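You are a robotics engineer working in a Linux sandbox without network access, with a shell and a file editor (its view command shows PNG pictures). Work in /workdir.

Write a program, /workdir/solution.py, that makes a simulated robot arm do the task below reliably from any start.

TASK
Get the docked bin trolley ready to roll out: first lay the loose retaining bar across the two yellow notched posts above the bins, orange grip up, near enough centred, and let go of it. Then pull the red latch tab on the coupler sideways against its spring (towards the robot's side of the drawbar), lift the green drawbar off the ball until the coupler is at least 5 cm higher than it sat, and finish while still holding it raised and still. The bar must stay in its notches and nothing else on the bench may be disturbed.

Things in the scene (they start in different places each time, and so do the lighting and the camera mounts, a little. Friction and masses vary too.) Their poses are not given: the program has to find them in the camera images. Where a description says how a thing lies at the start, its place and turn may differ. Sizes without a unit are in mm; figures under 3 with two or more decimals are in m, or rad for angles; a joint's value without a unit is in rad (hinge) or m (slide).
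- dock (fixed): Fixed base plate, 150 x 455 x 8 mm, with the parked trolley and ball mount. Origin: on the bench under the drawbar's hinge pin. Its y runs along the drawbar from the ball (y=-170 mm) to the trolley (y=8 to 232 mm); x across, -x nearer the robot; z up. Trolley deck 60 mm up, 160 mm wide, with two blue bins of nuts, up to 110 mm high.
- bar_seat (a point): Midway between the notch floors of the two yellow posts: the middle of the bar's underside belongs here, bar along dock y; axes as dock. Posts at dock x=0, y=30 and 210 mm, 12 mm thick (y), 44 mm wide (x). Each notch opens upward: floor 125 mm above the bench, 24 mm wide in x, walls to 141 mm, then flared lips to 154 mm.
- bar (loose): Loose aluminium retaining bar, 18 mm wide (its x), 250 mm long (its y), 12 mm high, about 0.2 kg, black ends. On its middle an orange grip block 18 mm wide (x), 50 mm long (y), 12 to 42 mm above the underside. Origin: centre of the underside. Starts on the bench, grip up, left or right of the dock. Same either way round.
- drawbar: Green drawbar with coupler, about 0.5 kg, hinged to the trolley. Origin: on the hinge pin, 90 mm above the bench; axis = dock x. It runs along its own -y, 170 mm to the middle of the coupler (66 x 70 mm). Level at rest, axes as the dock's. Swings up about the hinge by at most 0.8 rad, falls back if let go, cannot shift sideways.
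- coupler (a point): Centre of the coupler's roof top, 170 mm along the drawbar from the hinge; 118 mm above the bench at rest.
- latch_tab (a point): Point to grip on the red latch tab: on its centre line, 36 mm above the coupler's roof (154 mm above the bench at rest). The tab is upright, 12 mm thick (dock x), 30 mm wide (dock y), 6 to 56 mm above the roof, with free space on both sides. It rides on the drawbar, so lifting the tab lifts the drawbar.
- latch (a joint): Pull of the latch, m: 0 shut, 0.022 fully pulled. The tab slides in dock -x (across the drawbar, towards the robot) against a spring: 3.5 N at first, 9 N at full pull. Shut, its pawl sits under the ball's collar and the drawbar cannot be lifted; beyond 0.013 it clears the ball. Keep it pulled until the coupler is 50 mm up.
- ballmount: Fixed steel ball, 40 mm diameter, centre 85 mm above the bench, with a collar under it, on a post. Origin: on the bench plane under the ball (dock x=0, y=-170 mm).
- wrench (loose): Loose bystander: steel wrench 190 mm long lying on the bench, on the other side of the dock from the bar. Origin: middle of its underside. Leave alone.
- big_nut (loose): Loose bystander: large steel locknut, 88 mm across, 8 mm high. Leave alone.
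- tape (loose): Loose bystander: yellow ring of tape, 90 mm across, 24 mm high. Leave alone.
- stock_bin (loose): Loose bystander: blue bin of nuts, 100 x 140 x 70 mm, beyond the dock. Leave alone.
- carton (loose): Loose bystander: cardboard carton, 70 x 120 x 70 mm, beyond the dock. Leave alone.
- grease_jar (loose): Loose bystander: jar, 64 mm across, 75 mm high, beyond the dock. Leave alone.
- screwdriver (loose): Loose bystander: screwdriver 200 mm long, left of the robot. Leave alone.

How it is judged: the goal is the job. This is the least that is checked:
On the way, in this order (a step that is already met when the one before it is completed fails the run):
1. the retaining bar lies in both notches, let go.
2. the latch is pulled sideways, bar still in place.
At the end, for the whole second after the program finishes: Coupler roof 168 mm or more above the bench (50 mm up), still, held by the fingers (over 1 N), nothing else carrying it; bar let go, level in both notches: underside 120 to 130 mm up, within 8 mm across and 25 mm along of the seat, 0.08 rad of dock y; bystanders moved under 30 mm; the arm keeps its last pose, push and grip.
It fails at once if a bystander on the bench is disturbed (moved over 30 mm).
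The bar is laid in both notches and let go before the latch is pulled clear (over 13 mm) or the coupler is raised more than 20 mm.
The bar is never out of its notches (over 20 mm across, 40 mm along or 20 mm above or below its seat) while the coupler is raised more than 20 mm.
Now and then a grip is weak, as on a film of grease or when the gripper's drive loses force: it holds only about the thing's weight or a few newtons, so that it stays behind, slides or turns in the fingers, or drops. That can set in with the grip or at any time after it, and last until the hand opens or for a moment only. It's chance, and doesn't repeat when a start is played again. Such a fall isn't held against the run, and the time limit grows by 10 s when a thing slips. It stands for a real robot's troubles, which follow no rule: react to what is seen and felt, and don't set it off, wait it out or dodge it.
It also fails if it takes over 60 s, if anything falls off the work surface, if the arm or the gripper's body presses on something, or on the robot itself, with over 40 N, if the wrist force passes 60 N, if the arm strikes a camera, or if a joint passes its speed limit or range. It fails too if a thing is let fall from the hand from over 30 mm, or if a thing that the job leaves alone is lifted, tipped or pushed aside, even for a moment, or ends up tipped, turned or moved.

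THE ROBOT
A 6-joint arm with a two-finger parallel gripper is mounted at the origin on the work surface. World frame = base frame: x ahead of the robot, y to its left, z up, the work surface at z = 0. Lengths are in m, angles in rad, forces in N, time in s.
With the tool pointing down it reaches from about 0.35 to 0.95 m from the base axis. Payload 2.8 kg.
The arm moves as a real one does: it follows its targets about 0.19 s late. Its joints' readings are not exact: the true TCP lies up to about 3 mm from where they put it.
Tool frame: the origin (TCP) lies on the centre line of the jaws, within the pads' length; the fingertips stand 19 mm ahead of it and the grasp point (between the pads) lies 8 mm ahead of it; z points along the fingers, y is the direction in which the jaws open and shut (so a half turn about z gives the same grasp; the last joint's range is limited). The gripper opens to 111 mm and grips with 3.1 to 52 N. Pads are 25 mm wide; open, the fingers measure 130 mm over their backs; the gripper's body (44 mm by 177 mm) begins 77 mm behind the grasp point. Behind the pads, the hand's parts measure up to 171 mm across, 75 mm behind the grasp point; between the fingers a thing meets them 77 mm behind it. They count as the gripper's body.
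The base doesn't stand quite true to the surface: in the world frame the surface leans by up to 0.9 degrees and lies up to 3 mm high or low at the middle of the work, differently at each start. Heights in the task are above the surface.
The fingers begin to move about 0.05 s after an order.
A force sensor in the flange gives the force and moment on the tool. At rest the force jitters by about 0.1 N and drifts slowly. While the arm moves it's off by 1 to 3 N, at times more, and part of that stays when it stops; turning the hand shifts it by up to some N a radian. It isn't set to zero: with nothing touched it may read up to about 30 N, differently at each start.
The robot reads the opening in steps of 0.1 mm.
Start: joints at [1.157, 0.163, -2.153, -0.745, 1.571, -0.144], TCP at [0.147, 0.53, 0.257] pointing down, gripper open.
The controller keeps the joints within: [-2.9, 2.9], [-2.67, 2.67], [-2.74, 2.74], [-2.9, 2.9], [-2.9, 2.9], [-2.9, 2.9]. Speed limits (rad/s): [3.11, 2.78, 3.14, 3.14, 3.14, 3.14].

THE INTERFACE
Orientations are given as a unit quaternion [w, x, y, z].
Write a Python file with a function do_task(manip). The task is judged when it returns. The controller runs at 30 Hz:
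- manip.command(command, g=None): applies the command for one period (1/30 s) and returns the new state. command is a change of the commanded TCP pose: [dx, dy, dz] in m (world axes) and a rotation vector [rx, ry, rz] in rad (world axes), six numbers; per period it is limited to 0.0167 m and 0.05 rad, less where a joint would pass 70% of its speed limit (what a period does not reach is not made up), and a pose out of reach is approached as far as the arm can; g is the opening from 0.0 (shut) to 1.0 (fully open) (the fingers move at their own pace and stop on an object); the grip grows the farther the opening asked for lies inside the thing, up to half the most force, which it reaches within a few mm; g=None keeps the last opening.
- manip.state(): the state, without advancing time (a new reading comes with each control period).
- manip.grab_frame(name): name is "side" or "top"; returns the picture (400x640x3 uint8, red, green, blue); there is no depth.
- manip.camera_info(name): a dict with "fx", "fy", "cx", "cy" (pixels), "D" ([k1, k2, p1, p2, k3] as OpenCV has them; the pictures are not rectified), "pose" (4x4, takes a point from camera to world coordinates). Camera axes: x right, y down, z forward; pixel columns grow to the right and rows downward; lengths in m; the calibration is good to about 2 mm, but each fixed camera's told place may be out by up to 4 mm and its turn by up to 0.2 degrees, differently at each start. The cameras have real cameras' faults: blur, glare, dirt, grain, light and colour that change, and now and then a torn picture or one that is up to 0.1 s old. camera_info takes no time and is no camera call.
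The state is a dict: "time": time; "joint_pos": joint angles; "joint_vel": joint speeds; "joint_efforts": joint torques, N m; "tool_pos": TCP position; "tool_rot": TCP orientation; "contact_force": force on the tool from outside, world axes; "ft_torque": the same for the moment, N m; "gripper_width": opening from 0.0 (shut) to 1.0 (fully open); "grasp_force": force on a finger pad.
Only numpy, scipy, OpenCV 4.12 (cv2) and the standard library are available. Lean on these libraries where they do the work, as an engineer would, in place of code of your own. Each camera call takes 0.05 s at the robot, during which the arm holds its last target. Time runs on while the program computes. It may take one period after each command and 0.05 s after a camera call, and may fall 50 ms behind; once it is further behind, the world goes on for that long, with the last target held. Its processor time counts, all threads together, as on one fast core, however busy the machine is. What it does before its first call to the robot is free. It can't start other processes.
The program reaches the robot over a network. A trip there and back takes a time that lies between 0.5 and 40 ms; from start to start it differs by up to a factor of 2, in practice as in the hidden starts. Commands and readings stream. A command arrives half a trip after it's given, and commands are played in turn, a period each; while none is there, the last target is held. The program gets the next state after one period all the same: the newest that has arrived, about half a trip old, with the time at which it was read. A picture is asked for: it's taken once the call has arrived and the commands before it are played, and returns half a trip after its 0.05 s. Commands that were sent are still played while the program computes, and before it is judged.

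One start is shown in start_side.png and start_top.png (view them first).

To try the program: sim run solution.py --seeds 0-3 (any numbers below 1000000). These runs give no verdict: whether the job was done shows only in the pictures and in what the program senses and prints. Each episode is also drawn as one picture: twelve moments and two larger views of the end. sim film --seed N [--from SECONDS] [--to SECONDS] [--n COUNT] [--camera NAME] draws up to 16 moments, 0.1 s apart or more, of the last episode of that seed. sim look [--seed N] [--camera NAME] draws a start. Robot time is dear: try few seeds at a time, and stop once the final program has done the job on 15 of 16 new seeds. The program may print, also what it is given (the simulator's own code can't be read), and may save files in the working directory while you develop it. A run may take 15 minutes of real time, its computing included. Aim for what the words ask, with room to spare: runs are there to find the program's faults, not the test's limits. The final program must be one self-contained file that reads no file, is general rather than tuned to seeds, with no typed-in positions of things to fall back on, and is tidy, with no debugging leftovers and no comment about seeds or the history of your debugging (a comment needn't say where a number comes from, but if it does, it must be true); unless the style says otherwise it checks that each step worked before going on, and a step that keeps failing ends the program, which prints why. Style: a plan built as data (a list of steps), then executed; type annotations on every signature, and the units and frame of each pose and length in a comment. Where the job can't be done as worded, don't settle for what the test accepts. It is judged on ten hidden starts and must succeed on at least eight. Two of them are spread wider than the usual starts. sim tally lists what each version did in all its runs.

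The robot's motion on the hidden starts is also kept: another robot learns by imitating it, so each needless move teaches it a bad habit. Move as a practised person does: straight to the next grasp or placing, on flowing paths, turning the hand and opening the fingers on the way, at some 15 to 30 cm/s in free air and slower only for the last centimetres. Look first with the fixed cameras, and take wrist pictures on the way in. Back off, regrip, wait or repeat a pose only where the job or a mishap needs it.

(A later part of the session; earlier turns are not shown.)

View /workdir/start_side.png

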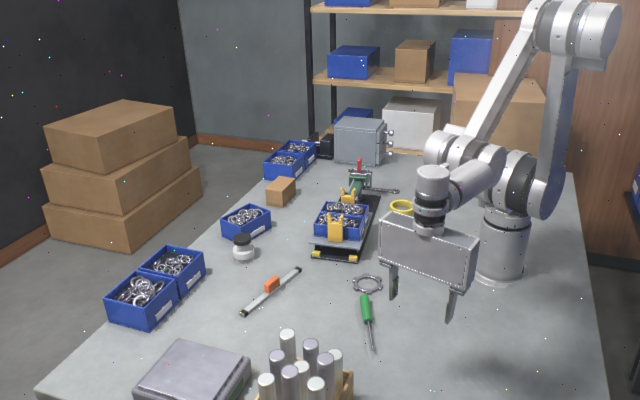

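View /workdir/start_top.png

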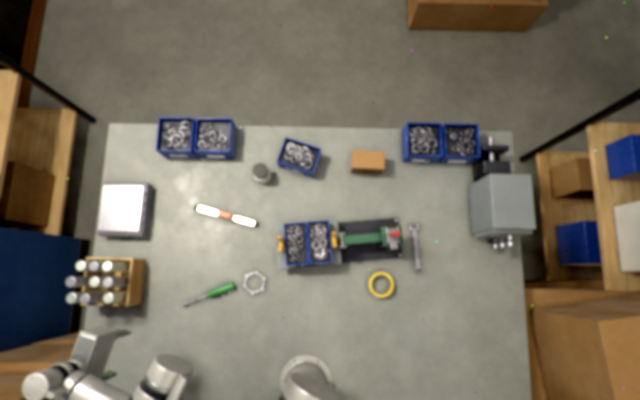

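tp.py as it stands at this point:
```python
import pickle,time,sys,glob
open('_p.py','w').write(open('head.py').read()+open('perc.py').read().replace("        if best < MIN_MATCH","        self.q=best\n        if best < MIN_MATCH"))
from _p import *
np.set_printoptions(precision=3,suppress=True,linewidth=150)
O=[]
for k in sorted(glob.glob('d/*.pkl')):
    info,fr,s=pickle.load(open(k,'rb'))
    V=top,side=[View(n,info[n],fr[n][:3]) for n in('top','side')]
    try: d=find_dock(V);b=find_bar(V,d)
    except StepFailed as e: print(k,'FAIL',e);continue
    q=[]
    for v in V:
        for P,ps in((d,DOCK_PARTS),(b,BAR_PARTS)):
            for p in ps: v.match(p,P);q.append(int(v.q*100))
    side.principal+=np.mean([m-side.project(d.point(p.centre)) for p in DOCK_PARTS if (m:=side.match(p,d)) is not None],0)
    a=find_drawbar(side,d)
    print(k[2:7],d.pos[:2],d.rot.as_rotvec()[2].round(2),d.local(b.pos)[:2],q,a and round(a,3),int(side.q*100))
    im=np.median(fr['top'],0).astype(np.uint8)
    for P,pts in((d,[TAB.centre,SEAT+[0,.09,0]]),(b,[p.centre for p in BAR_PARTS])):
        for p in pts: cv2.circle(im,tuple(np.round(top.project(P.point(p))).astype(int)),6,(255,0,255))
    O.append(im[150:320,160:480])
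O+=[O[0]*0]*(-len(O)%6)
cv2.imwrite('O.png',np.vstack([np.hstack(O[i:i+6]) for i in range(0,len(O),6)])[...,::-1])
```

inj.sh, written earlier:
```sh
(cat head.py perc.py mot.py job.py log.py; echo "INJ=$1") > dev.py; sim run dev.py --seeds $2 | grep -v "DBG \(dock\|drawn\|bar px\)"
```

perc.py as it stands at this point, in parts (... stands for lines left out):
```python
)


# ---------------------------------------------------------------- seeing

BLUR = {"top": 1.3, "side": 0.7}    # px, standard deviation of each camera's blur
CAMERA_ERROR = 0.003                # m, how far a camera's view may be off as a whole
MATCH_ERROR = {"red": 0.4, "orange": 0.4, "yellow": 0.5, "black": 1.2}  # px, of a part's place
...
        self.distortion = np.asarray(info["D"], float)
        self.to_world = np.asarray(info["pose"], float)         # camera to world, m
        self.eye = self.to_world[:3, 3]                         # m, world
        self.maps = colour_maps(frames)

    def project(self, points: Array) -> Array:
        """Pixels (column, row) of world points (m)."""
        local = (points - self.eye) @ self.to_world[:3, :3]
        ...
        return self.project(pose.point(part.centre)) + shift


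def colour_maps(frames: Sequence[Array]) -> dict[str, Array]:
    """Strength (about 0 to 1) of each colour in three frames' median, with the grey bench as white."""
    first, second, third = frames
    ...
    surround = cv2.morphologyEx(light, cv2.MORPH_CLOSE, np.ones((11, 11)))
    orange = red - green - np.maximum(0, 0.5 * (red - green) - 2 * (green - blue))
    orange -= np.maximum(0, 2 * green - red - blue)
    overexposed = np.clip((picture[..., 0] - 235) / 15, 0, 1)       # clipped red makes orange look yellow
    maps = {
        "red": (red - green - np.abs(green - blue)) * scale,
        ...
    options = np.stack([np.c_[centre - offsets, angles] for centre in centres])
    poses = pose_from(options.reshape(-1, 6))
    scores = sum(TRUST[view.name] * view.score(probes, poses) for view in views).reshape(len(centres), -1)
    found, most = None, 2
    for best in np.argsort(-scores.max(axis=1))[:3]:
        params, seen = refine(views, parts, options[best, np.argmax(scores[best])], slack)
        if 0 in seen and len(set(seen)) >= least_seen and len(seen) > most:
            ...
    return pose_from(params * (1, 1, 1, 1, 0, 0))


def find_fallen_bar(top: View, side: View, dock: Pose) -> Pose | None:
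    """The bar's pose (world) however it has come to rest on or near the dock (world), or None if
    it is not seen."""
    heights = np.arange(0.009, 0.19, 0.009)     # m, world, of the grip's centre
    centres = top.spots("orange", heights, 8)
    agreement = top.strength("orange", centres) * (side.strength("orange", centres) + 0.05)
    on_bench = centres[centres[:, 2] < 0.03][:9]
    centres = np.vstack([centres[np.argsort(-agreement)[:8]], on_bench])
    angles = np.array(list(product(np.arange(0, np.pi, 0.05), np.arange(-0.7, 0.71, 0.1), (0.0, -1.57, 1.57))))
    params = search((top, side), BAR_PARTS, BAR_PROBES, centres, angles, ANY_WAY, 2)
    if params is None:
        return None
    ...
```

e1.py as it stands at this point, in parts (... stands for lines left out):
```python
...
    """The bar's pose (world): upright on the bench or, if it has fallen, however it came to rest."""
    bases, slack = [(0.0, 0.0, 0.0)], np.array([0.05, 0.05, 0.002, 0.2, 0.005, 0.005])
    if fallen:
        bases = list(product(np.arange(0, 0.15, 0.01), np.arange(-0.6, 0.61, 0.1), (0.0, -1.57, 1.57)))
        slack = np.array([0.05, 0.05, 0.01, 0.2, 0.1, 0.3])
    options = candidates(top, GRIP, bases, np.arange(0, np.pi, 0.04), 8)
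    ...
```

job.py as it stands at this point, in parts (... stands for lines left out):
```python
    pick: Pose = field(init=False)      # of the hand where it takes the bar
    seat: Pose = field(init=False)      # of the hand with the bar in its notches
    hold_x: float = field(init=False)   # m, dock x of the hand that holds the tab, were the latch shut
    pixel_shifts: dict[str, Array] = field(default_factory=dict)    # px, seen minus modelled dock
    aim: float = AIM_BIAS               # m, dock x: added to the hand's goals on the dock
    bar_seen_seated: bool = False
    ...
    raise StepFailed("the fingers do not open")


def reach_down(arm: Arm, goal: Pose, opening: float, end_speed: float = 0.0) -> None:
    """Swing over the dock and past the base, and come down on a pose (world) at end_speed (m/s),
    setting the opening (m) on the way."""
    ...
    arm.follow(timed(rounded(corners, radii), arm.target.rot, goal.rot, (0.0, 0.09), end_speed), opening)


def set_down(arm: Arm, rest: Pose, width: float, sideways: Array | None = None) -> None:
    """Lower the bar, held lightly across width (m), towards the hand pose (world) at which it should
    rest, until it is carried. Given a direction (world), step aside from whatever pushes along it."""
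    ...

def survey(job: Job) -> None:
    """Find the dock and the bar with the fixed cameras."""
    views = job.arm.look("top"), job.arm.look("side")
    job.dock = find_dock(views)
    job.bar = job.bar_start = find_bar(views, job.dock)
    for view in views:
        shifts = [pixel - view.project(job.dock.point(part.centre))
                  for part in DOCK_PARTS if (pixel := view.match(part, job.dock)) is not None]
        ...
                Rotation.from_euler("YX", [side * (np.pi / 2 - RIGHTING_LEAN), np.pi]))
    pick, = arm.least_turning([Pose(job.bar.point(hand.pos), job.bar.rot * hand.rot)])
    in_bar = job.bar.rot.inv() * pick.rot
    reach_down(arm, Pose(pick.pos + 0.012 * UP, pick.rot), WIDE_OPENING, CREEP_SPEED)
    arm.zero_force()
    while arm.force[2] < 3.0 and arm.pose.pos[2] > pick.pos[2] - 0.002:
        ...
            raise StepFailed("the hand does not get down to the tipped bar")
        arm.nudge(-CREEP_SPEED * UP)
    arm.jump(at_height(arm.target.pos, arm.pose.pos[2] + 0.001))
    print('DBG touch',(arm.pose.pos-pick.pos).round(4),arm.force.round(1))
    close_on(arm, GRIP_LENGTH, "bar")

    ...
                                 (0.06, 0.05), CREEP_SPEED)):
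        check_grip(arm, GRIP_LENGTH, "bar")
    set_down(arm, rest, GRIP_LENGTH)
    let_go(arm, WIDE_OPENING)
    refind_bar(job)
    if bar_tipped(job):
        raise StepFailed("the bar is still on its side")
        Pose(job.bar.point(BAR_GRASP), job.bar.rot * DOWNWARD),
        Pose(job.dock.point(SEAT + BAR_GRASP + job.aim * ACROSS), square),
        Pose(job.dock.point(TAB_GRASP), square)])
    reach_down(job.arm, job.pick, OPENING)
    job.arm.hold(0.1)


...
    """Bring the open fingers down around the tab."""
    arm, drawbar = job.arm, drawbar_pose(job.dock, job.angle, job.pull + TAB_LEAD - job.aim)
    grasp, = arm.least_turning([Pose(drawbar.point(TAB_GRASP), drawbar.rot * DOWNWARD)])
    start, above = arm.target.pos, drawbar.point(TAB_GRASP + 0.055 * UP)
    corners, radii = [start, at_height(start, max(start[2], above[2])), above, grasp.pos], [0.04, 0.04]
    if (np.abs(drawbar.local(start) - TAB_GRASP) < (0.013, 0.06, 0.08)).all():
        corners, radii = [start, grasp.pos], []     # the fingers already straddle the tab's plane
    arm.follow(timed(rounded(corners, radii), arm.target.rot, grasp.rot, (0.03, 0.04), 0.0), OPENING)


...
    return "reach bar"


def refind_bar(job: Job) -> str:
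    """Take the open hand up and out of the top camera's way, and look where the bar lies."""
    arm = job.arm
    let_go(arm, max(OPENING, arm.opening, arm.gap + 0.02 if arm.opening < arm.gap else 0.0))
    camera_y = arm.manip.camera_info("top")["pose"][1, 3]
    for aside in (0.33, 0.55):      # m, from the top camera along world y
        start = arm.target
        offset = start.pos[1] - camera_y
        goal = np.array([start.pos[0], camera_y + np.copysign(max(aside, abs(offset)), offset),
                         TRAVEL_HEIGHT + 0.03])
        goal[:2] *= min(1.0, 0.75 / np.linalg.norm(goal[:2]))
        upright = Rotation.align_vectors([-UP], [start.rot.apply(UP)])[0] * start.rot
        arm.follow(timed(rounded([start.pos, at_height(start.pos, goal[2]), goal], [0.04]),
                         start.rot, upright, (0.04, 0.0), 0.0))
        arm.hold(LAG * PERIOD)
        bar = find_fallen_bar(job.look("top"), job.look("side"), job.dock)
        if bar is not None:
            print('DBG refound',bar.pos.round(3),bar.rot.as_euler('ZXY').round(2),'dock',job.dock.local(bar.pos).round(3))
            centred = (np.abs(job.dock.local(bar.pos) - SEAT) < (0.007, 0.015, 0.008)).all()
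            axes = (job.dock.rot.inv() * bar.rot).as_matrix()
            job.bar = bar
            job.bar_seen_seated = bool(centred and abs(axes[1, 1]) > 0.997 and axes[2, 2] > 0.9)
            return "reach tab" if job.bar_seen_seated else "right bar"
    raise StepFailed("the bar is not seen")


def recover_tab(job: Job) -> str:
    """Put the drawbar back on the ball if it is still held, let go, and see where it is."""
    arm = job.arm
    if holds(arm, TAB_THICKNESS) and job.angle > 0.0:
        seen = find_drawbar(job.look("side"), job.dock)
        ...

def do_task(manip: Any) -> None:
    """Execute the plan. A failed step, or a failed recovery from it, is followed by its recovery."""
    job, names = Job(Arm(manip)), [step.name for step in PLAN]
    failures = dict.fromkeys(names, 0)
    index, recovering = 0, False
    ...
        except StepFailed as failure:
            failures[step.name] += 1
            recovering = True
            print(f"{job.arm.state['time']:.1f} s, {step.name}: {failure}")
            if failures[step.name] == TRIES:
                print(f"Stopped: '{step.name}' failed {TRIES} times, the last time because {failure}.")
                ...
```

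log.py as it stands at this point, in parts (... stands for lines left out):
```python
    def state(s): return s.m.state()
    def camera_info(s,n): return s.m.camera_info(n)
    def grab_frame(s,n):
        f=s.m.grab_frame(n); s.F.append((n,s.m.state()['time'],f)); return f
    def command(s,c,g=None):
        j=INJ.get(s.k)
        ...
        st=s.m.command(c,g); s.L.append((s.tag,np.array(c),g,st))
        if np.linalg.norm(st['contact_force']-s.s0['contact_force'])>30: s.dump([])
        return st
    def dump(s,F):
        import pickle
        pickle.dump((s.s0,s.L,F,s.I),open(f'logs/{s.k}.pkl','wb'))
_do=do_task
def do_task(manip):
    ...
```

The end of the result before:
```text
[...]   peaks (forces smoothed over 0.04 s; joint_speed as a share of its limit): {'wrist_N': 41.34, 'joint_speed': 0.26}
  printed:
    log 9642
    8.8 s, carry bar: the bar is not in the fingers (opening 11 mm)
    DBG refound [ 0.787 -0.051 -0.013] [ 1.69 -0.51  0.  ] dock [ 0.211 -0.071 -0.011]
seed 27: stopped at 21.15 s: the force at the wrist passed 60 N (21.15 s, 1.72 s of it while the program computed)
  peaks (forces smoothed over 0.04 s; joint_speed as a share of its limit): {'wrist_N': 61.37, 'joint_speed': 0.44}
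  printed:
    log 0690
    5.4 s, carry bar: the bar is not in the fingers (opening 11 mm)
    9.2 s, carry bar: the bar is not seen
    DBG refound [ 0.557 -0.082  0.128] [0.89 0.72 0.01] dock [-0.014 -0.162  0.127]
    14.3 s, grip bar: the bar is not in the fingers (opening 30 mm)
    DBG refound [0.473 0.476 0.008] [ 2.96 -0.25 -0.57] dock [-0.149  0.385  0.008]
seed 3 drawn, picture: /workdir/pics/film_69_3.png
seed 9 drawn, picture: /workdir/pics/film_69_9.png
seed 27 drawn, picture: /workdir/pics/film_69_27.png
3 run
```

```bash
cd /workdir; python3 - <<'E'
import pickle,cv2,numpy as np
s0,L,F,I=pickle.load(open('logs/2555.pkl','rb'));print([(f[0],round(f[1],1)) for f in F[::3]])
o=[np.hstack([cv2.resize(F[j][2][120:320,120:420],None,fx=3,fy=3),cv2.resize(F[j+3][2][150:350,170:470],None,fx=3,fy=3)]) for j in(6,12)]
cv2.imwrite('Z.png',np.vstack(o)[...,::-1])
E
```

View /workdir/Z.png

View /workdir/pics/film_69_9.png

View /workdir/pics/film_69_27.png

```text
[('top', 0.1), ('side', 0.2), ('top', 6.8), ('side', 7.0), ('top', 13.0), ('side', 13.2), ('top', 17.4), ('side', 17.5), ('top', 19.3), ('side', 19.5), ('top', 20.1), ('side', 20.3), ('top', 21.7), ('side', 21.8), ('top', 22.5), ('side', 22.7), ('top', 23.5), ('side', 23.7)]
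```

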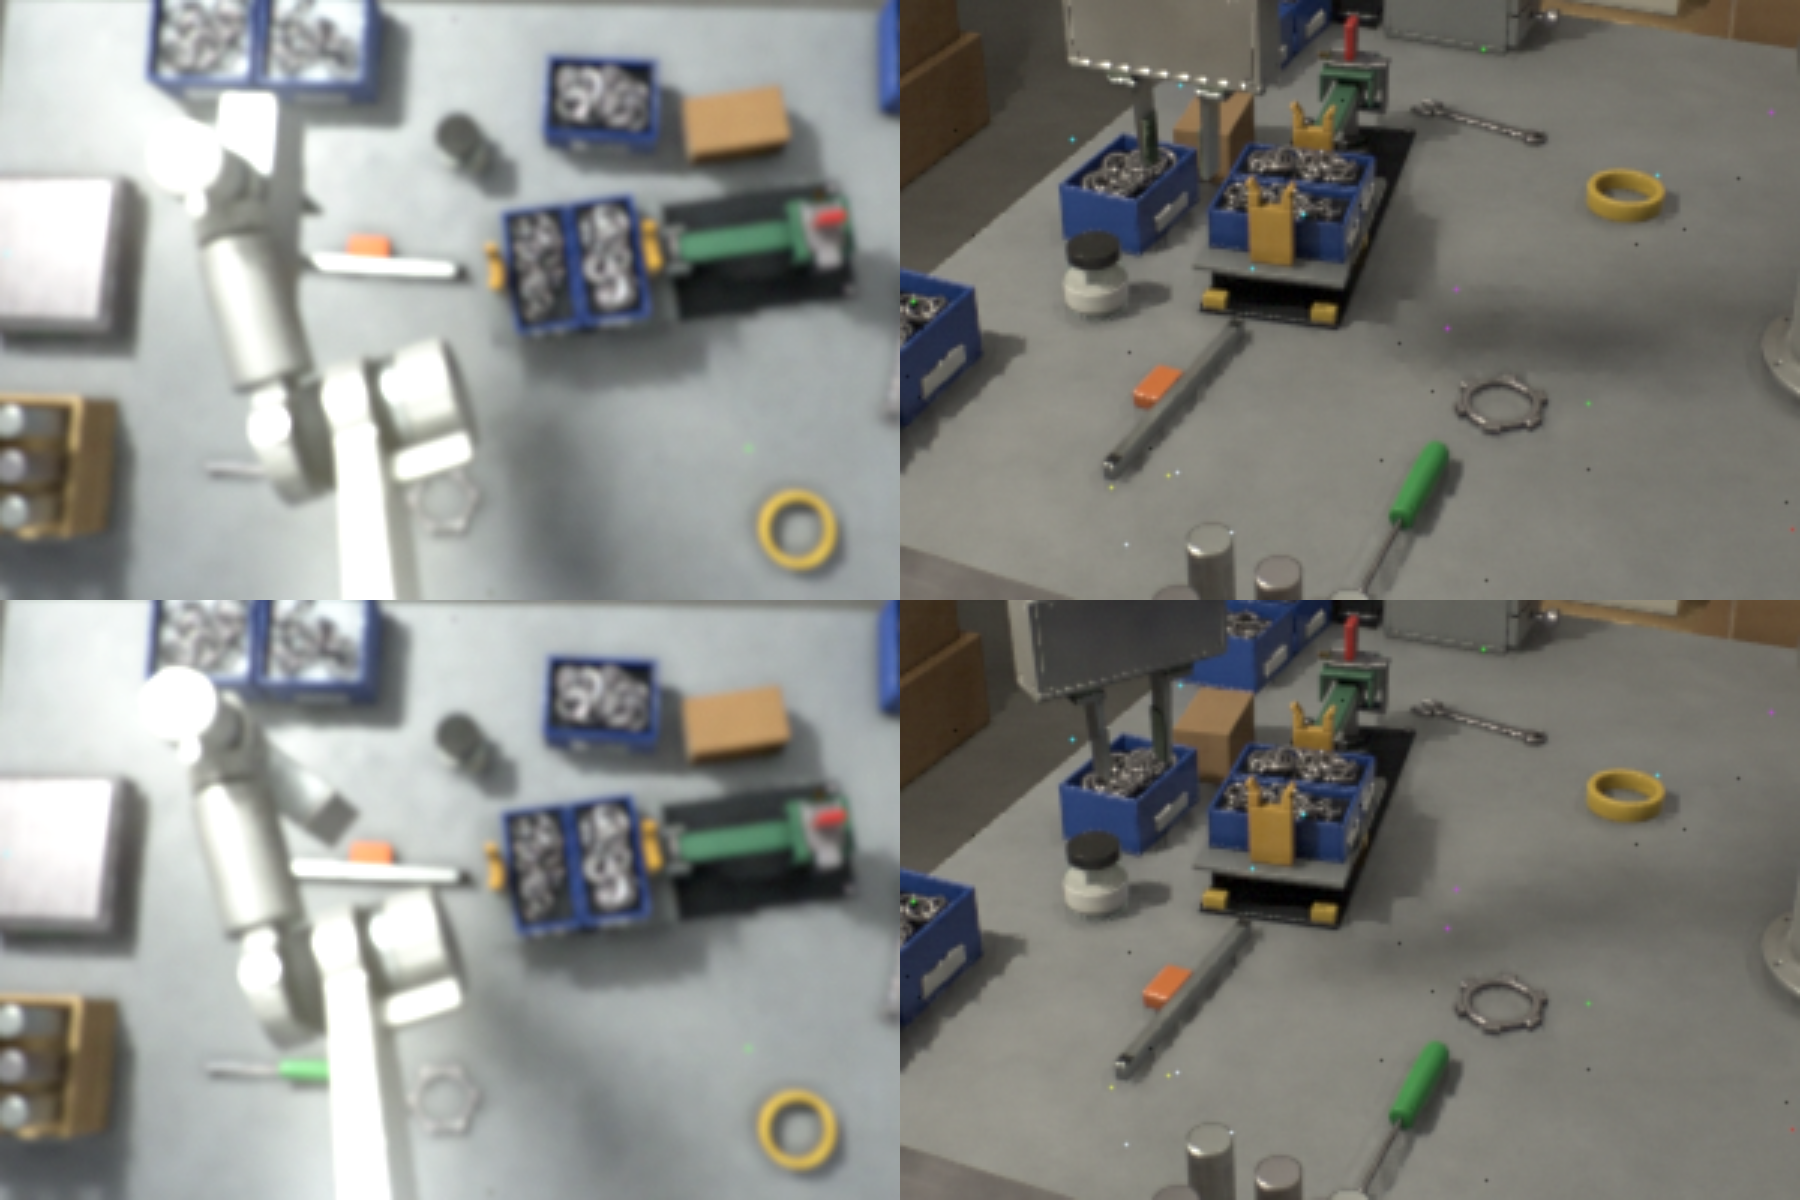

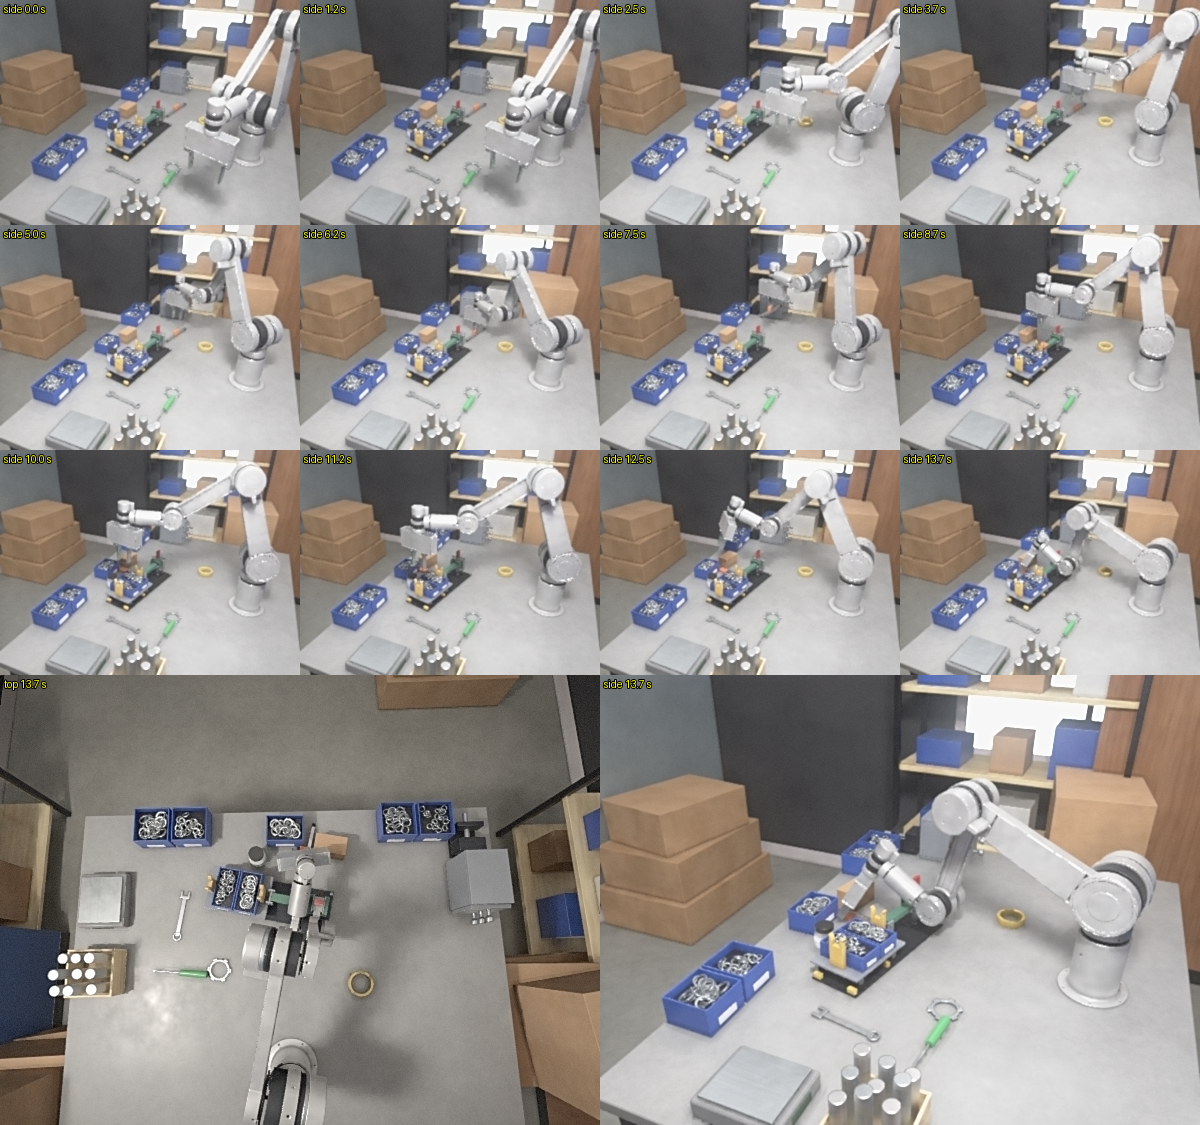

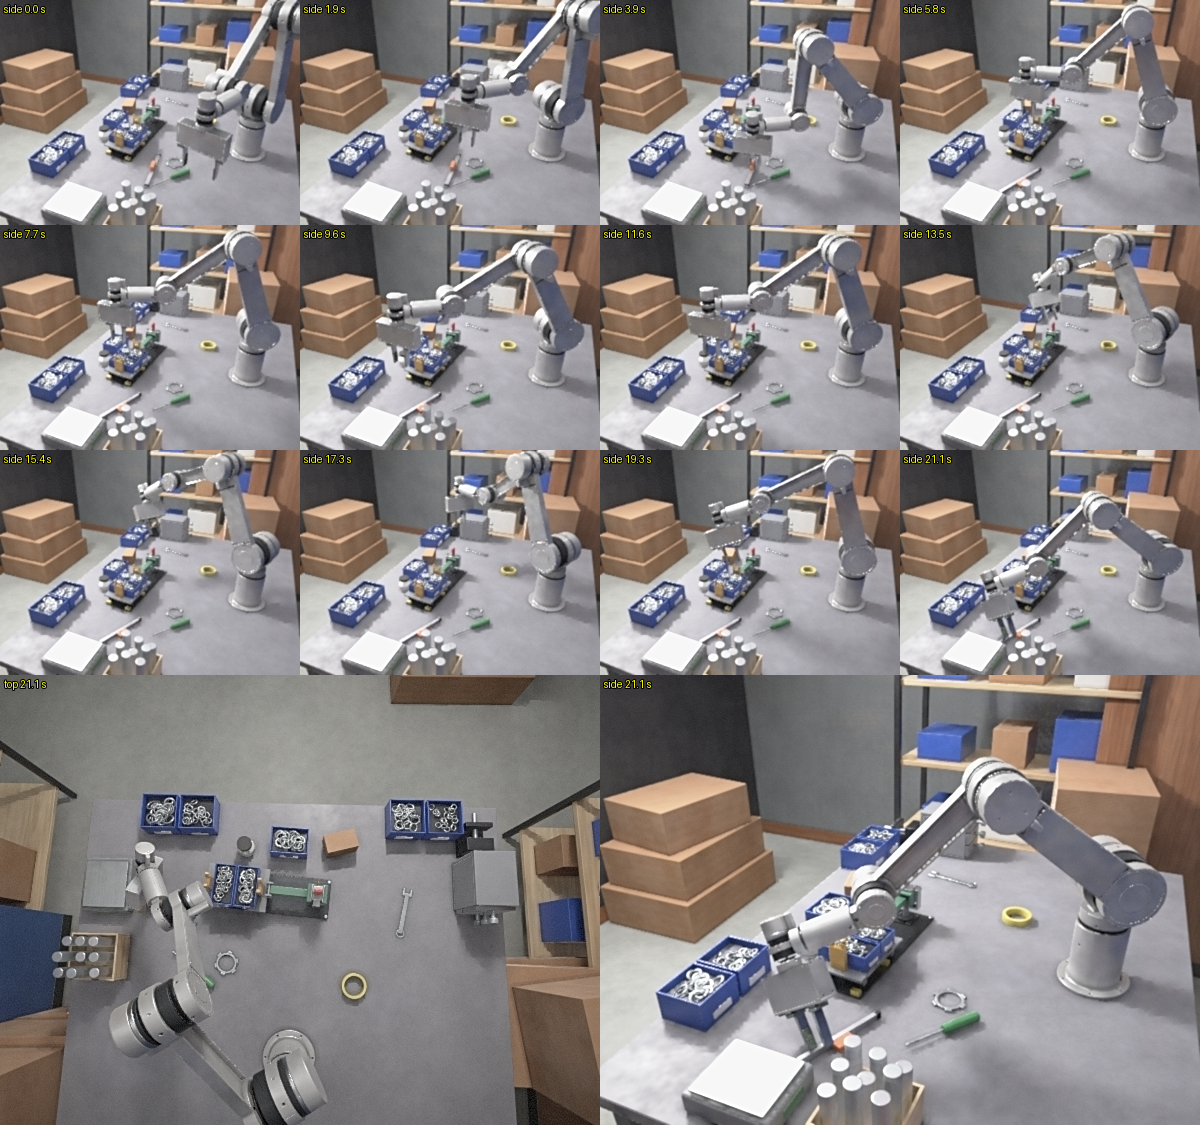

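```bash
cd /workdir; python3 - <<'E'
s=open('perc.py').read()
def rep(a,b,new):
    global s
    i=s.index(a);j=s.index(b,i+1);s=s[:i]+new+s[j:]
s=s.replace("        self.maps = colour_maps(frames)\n","        self.picture = balanced(frames)\n        self.maps = colour_maps(self.picture)\n")
s=s.replace("        self.picture = balanced(frames)\n        self.maps = colour_maps(self.picture)\n","        self.picture = median_picture(frames)\n        self.maps = colour_maps(self.picture)\n")
rep("def colour_maps","    light = ",'''def median_picture(frames: Sequence[Array]) -> Array:
    """The median of three frames, rid of single bad pixels."""
    first, second, third = frames
    return cv2.medianBlur(np.maximum(np.minimum(first, second), np.minimum(np.maximum(first, second), third)), 3)


def balanced(picture: Array) -> Array:
    """The picture with the grey bench, which fills its lower middle, as (1, 1, 1)."""
    rows, cols = picture.shape[:2]
    bench = np.median(picture[rows // 2::4, cols // 4:3 * cols // 4:4].reshape(-1, 3), axis=0)
    return picture / np.maximum(bench, 1).astype(np.float32)


def colour_maps(picture: Array) -> dict[str, Array]:
    """Strength (0 to 1) of each colour in a picture."""
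    red, green, blue = cv2.split(balanced(picture))
''')
s=s.replace("(picture[..., 0] - 235) / 15, 0, 1)      ","(picture[..., 0] - np.float32(235)) / 15, 0, 1)  ")
s=s.replace('''    def project(self''','''    def subtract(self, first: View, bar: Pose) -> None:
        """Keep in the maps only what an earlier view did not show, its bar (world pose) aside, and
        add a map of narrow changes."""
        hole = np.zeros(first.picture.shape[:2], np.uint8)
        outline = first.project(bar.point(np.vstack([part.solids[0] for part in BAR_PARTS])))
        cv2.fillConvexPoly(hole, cv2.convexHull(np.round(outline).astype(np.int32)), 255)
        empty = cv2.inpaint(first.picture, cv2.dilate(hole, np.ones((9, 9))), 3, cv2.INPAINT_TELEA)
        before = colour_maps(empty)
        for colour in ("orange", "black"):
            self.maps[colour] = np.maximum(0, self.maps[colour] - before[colour])
        change = np.abs(balanced(self.picture) - balanced(empty)).max(axis=2)
        self.maps["changed"] = np.minimum(1, 3 * cv2.morphologyEx(change, cv2.MORPH_TOPHAT, np.ones((17, 17))))

    def project(self''')
s=s.replace('''

# ---------------------------------------------------------------- seeing''','''FALLEN_BAR_PROBES: Probes = (
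    *BAR_PROBES,
    ("changed", 1.0, [(0.0, s * y, 0.006) for s in (-1, 1) for y in (0.035, 0.055, 0.075, 0.095, 0.115)]),
)


# ---------------------------------------------------------------- seeing''')
s=s.replace('''    found, most = None, 2
''','''    ends = np.array([poses.point(part.centre)[:, 2] for part in parts])
    scores[(ends.min(axis=0) < 0.0).reshape(scores.shape)] = -np.inf        # inside the bench
    found, most = None, 2
''')
rep("def find_fallen_bar","    heights =",'''def find_fallen_bar(top: View, side: View, dock: Pose) -> Pose | None:
    """The bar's pose (world) however it has come to rest on or near the dock (world), or None if
    it is not seen. The views must have had the first ones subtracted."""
''')
s=s.replace('''    on_bench = centres[centres[:, 2] < 0.03][:9]
    centres = np.vstack([centres[np.argsort(-agreement)[:8]], on_bench])''','''    centres = np.vstack([centres[np.argsort(-agreement)[:5]], centres[:3]])     # the side may not see the bench''').replace('top.spots("orange", heights, 8)','top.spots("orange", heights, 3)')
s=s.replace("np.arange(-0.7, 0.71, 0.1)","np.arange(-0.6, 0.61, 0.1)").replace("BAR_PARTS, BAR_PROBES, centres, angles, ANY_WAY, 2","BAR_PARTS, FALLEN_BAR_PROBES, centres, angles, ANY_WAY, 2")
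s=s.replace("def find_fallen_bar",'''def find_bar_near(views: Sequence[View], last: Pose) -> Pose | None:
    """The pose (world) of the bar standing on the bench close to an earlier pose (world), or None."""
    params, seen = refine(views, BAR_PARTS, np.r_[last.pos, last.rot.as_euler("ZXY")[0], 0, 0], ON_BENCH)
    return pose_from(params * (1, 1, 1, 1, 0, 0)) if 0 in seen and len(seen) >= 4 else None


def find_fallen_bar''')
open('perc.py','w').write(s)

s=open('job.py').read()
s=s.replace('''    pixel_shifts: dict''','''    first_views: Sequence[View] = ()    # top and side
    pixel_shifts: dict''').replace("    arm: Arm\n    dock","    arm: Arm\n    lookout: Pose                       # of the hand at the start, where it hides little from the cameras\n    dock")
s=s.replace("    job, names = Job(Arm(manip)), [step.name for step in PLAN]","    arm = Arm(manip)\n    job, names = Job(arm, lookout=arm.pose), [step.name for step in PLAN]").replace("{job.arm.state['time']","{arm.state['time']")
s=s.replace("    views = job.arm.look(","    views = job.first_views = job.arm.look(")
rep("def reach_down","def set_down",'''def round_the_base(start: Array, end: Array) -> list[Array]:
    """The corner (m, world), if one is needed, that keeps a move between two points (m, world)
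    away from the robot's base."""
    line = np.linspace(start, end, 50)
    radii = np.linalg.norm(line[:, :2], axis=1)
    nearest = line[np.argmin(radii)]
    if radii.min() > min(NEAREST_RADIUS, radii[0] - 0.02, radii[-1] - 0.02):
        return []
    return [at_height(nearest * (NEAREST_RADIUS + 0.02) / radii.min(), nearest[2])]


def reach_down(arm: Arm, goal: Pose, opening: float, end_speed: float = 0.0) -> None:
    """Swing over the dock and come down on a pose (world) at end_speed (m/s), setting the
    opening (m) on the way."""
    start, above = arm.target.pos, at_height(goal.pos, max(TRAVEL_HEIGHT, goal.pos[2] + 0.07))
    detour = round_the_base(start, above)
    path = rounded([start, *detour, above, goal.pos], [0.3] * len(detour) + [0.65 * (above[2] - goal.pos[2])])
    if distance_across(start, goal.pos) < 0.015:
        path = rounded([start, goal.pos], [])
    arm.follow(timed(path, arm.target.rot, goal.rot, (0.0, 0.09), end_speed), opening)


def feel_down(arm: Arm, goal: Pose, opening: float) -> None:
    """As reach_down, but creep the last 2 cm, and stay just above whatever the fingers touch."""
    reach_down(arm, Pose(goal.pos + 0.02 * UP, goal.rot), opening, CREEP_SPEED)
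    arm.zero_force()
    while arm.force[2] < 3.0 and arm.target.pos[2] > goal.pos[2] - 0.003:
        arm.nudge(-CREEP_SPEED * UP)
    if arm.force[2] >= 3.0:
        arm.jump(at_height(arm.target.pos, arm.pose.pos[2] + 0.001))


''')
rep("    reach_down(arm, Pose(pick.pos + 0.012","    print('DBG touch'","    feel_down(arm, pick, WIDE_OPENING)\n")
s=s.replace('''    reach_down(job.arm, job.pick, OPENING)
''','''    on_bench = job.bar.pos[2] < 0.01
    (reach_down if on_bench else feel_down)(job.arm, job.pick, OPENING)
''')
rep("def refind_bar","def recover_tab",'''def refind_bar(job: Job) -> str:
    """Look where the bar lies: from just above if it has stayed behind on the bench, else from the lookout."""
    arm, start = job.arm, job.arm.target
    let_go(arm, WIDE_OPENING if arm.gap > OPENING - 0.005 else OPENING)
    bar = None
    if job.bar.pos[2] < 0.005 and np.linalg.norm(start.pos - job.bar.point(BAR_GRASP)) < 0.1:
        upright = Rotation.align_vectors([-UP], [start.rot.apply(UP)])[0] * start.rot
        arm.follow(timed(rounded([start.pos, at_height(start.pos, 0.17)], []), start.rot, upright, (0.04, 0.0), 0.0))
        bar = find_bar_near((job.look("top"), job.look("side")), job.bar)
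    if bar is None:
        start, (lookout,) = arm.target, arm.least_turning([job.lookout])
        raised = at_height(start.pos, lookout.pos[2])
        path = rounded([start.pos, raised, *round_the_base(raised, lookout.pos), lookout.pos], [0.06, 0.3])
        arm.follow(timed(path, start.rot, lookout.rot, (0.08, 0.0), 0.0))
        views = job.look("top"), job.look("side")
        for view, first in zip(views, job.first_views):
            view.subtract(first, job.bar_start)
        bar = find_fallen_bar(*views, job.dock)
    if bar is None:
        raise StepFailed("the bar is not seen")
    print('DBG refound',bar.pos.round(3),bar.rot.as_euler('ZXY').round(2),'dock',job.dock.local(bar.pos).round(3))
    centred = (np.abs(job.dock.local(bar.pos) - SEAT) < (0.007, 0.015, 0.008)).all()
    axes = (job.dock.rot.inv() * bar.rot).as_matrix()
    job.bar = bar
    job.bar_seen_seated = bool(centred and abs(axes[1, 1]) > 0.997 and axes[2, 2] > 0.9)
    return "reach tab" if job.bar_seen_seated else "right bar"


''')
s=s.replace('''    let_go(arm, WIDE_OPENING)
    refind_bar(job)''','''    stand = min(stands, key=lambda pose: np.linalg.norm(pose.point(hand.pos) - rest.pos))
    job.bar = Pose(at_height(stand.point(side * 0.0005 * ACROSS), job.bar_start.pos[2]), job.bar_start.rot)
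    refind_bar(job)''').replace('''    stand = min(stands, key=lambda pose: np.linalg.norm(pose.point(hand.pos) - rest.pos))
    job.bar = Pose(at_height(stand.point(side * 0.0005 * ACROSS), job.bar_start.pos[2]), job.bar_start.rot)
''','''    job.bar = job.bar_start
''')
s=s.replace('''    start, above = arm.target.pos, drawbar.point(TAB_GRASP + 0.055 * UP)
    corners, radii = [start, at_height(start, max(start[2], above[2])), above, grasp.pos], [0.04, 0.04]
''','''    start, above = arm.target.pos, drawbar.point(TAB_GRASP + 0.055 * UP)
    detour = round_the_base(at_height(start, max(start[2], above[2])), above)
    corners = [start, at_height(start, max(start[2], above[2])), *detour, above, grasp.pos]
    radii = [0.04, *[0.3] * len(detour), 0.04]
''')
open('job.py','w').write(s)
s=open('log.py').read()
s=s.replace("f)); return f","f))\n        if len(s.F)==12 and s.tag=='recover' or len(s.F)==18 and s.tag=='recover': s.dump(s.F,'f%d_'%len(s.F))\n        return f").replace("def dump(s,F):","def dump(s,F,p=''):").replace("logs/{s.k}","logs/{p}{s.k}")
open('log.py','w').write(s)
E
python3 tp.py | grep -c FAIL; sh inj.sh "{'2555':('carry_bar',.95,20,.25),'9642':('carry_bar',2.3,20,.25),'0690':('carry_bar',1.4,20,.25),'4720':('carry_bar',.1,19,.7)}" 2,3,9,27
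```

```text
0
seed 2: ran (26.42 s, 0.97 s of it while the program computed)
  peaks (forces smoothed over 0.04 s; joint_speed as a share of its limit): {'wrist_N': 37.11, 'joint_speed': 0.22}
  printed:
    log 4720
    4.8 s, carry bar: the grip on the bar is weak
    10.8 s, carry bar: the bar does not come to rest
    DBG seat [ 0.8  1.  14.3] [1.6 0.6 7.7] 7.6
    DBG side 16.6 -7.0 [-7.   1.5  7.1]
    DBG side 13.7 -3.0 [-3.2 -0.2  2.1]
    DBG seat [-5.7  1.3 -3.6] [-0.8 -0.4  3.7] 6.6
    DBG pull0 7.3 xerr -6.7
    DBG lift 74 0.0177 [ 7.5 -0.9 -7.8]
    Done: the bar is in its notches and the drawbar is held raised.
    t 25.1167
seed 3: ran (34.28 s, 1.52 s of it while the program computed)
  peaks (forces smoothed over 0.04 s; joint_speed as a share of its limit): {'wrist_N': 30.33, 'joint_speed': 0.69}
  printed:
    log 2555
    6.0 s, carry bar: the bar is not in the fingers (opening 11 mm)
    DBG refound [0.59  0.291 0.009] [ 3.11  0.   -1.57] dock [0.041 0.383 0.009]
    DBG touch [0.0002 0.0004 0.    ] [-0.6 -0.2  0.3]
    DBG seat [ 0.4  0.3 -5.6] [-0.4 -0.5  3.7] 1.5
    DBG refound [0.569 0.32  0.   ] [3.03 0.   0.  ] dock [ 0.026  0.415 -0.   ]
    DBG seat [ 0.3  0.2 -1.6] [-2.2  0.6  3.6] 7.4
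    DBG pull0 5.3 xerr -2.4
    DBG lift 73 0.018 [ 8.2 -1.4  1.2]
    Done: the bar is in its notches and the drawbar is held raised.
    t 32.9833
seed 9: stopped at 17.09 s: the force at the wrist passed 60 N (17.09 s, 1.52 s of it while the program computed)
  peaks (forces smoothed over 0.04 s; joint_speed as a share of its limit): {'wrist_N': 64.09, 'joint_speed': 0.46}
  printed:
    log 9642
    9.1 s, carry bar: the bar is not in the fingers (opening 11 mm)
    DBG refound [ 0.766 -0.003  0.017] [ 1.85  0.44 -1.7 ] dock [ 0.181 -0.029  0.019]
seed 27: ran (33.95 s, 1.44 s of it while the program computed)
  peaks (forces smoothed over 0.04 s; joint_speed as a share of its limit): {'wrist_N': 27.1, 'joint_speed': 0.5}
  printed:
    log 0690
    6.0 s, carry bar: the bar is not in the fingers (opening 11 mm)
    DBG refound [0.482 0.42  0.009] [2.64 0.   1.57] dock [-0.134  0.331  0.009]
    DBG touch [0.0005 0.0005 0.0018] [-5.3 -1.5  8.1]
    DBG seat [ 0.2  0.5 -6.2] [-0.1 -0.7  6.2] 2.0
    DBG refound [0.399 0.339 0.   ] [0.2 0.  0. ] dock [-0.21   0.243 -0.   ]
    DBG seat [0.2 0.3 1.2] [-3.4 -1.   8.3] 5.4
    DBG pull0 5.3 xerr -2.9
    DBG lift 69 0.018 [ 7.  -6.6  3. ]
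    Done: the bar is in its notches and the drawbar is held raised.
    t 32.65
seed 2 drawn, picture: /workdir/pics/film_73_2.png
seed 3 drawn, picture: /workdir/pics/film_73_3.png
seed 9 drawn, picture: /workdir/pics/film_73_9.png
seed 27 drawn, picture: /workdir/pics/film_73_27.png
4 run
```

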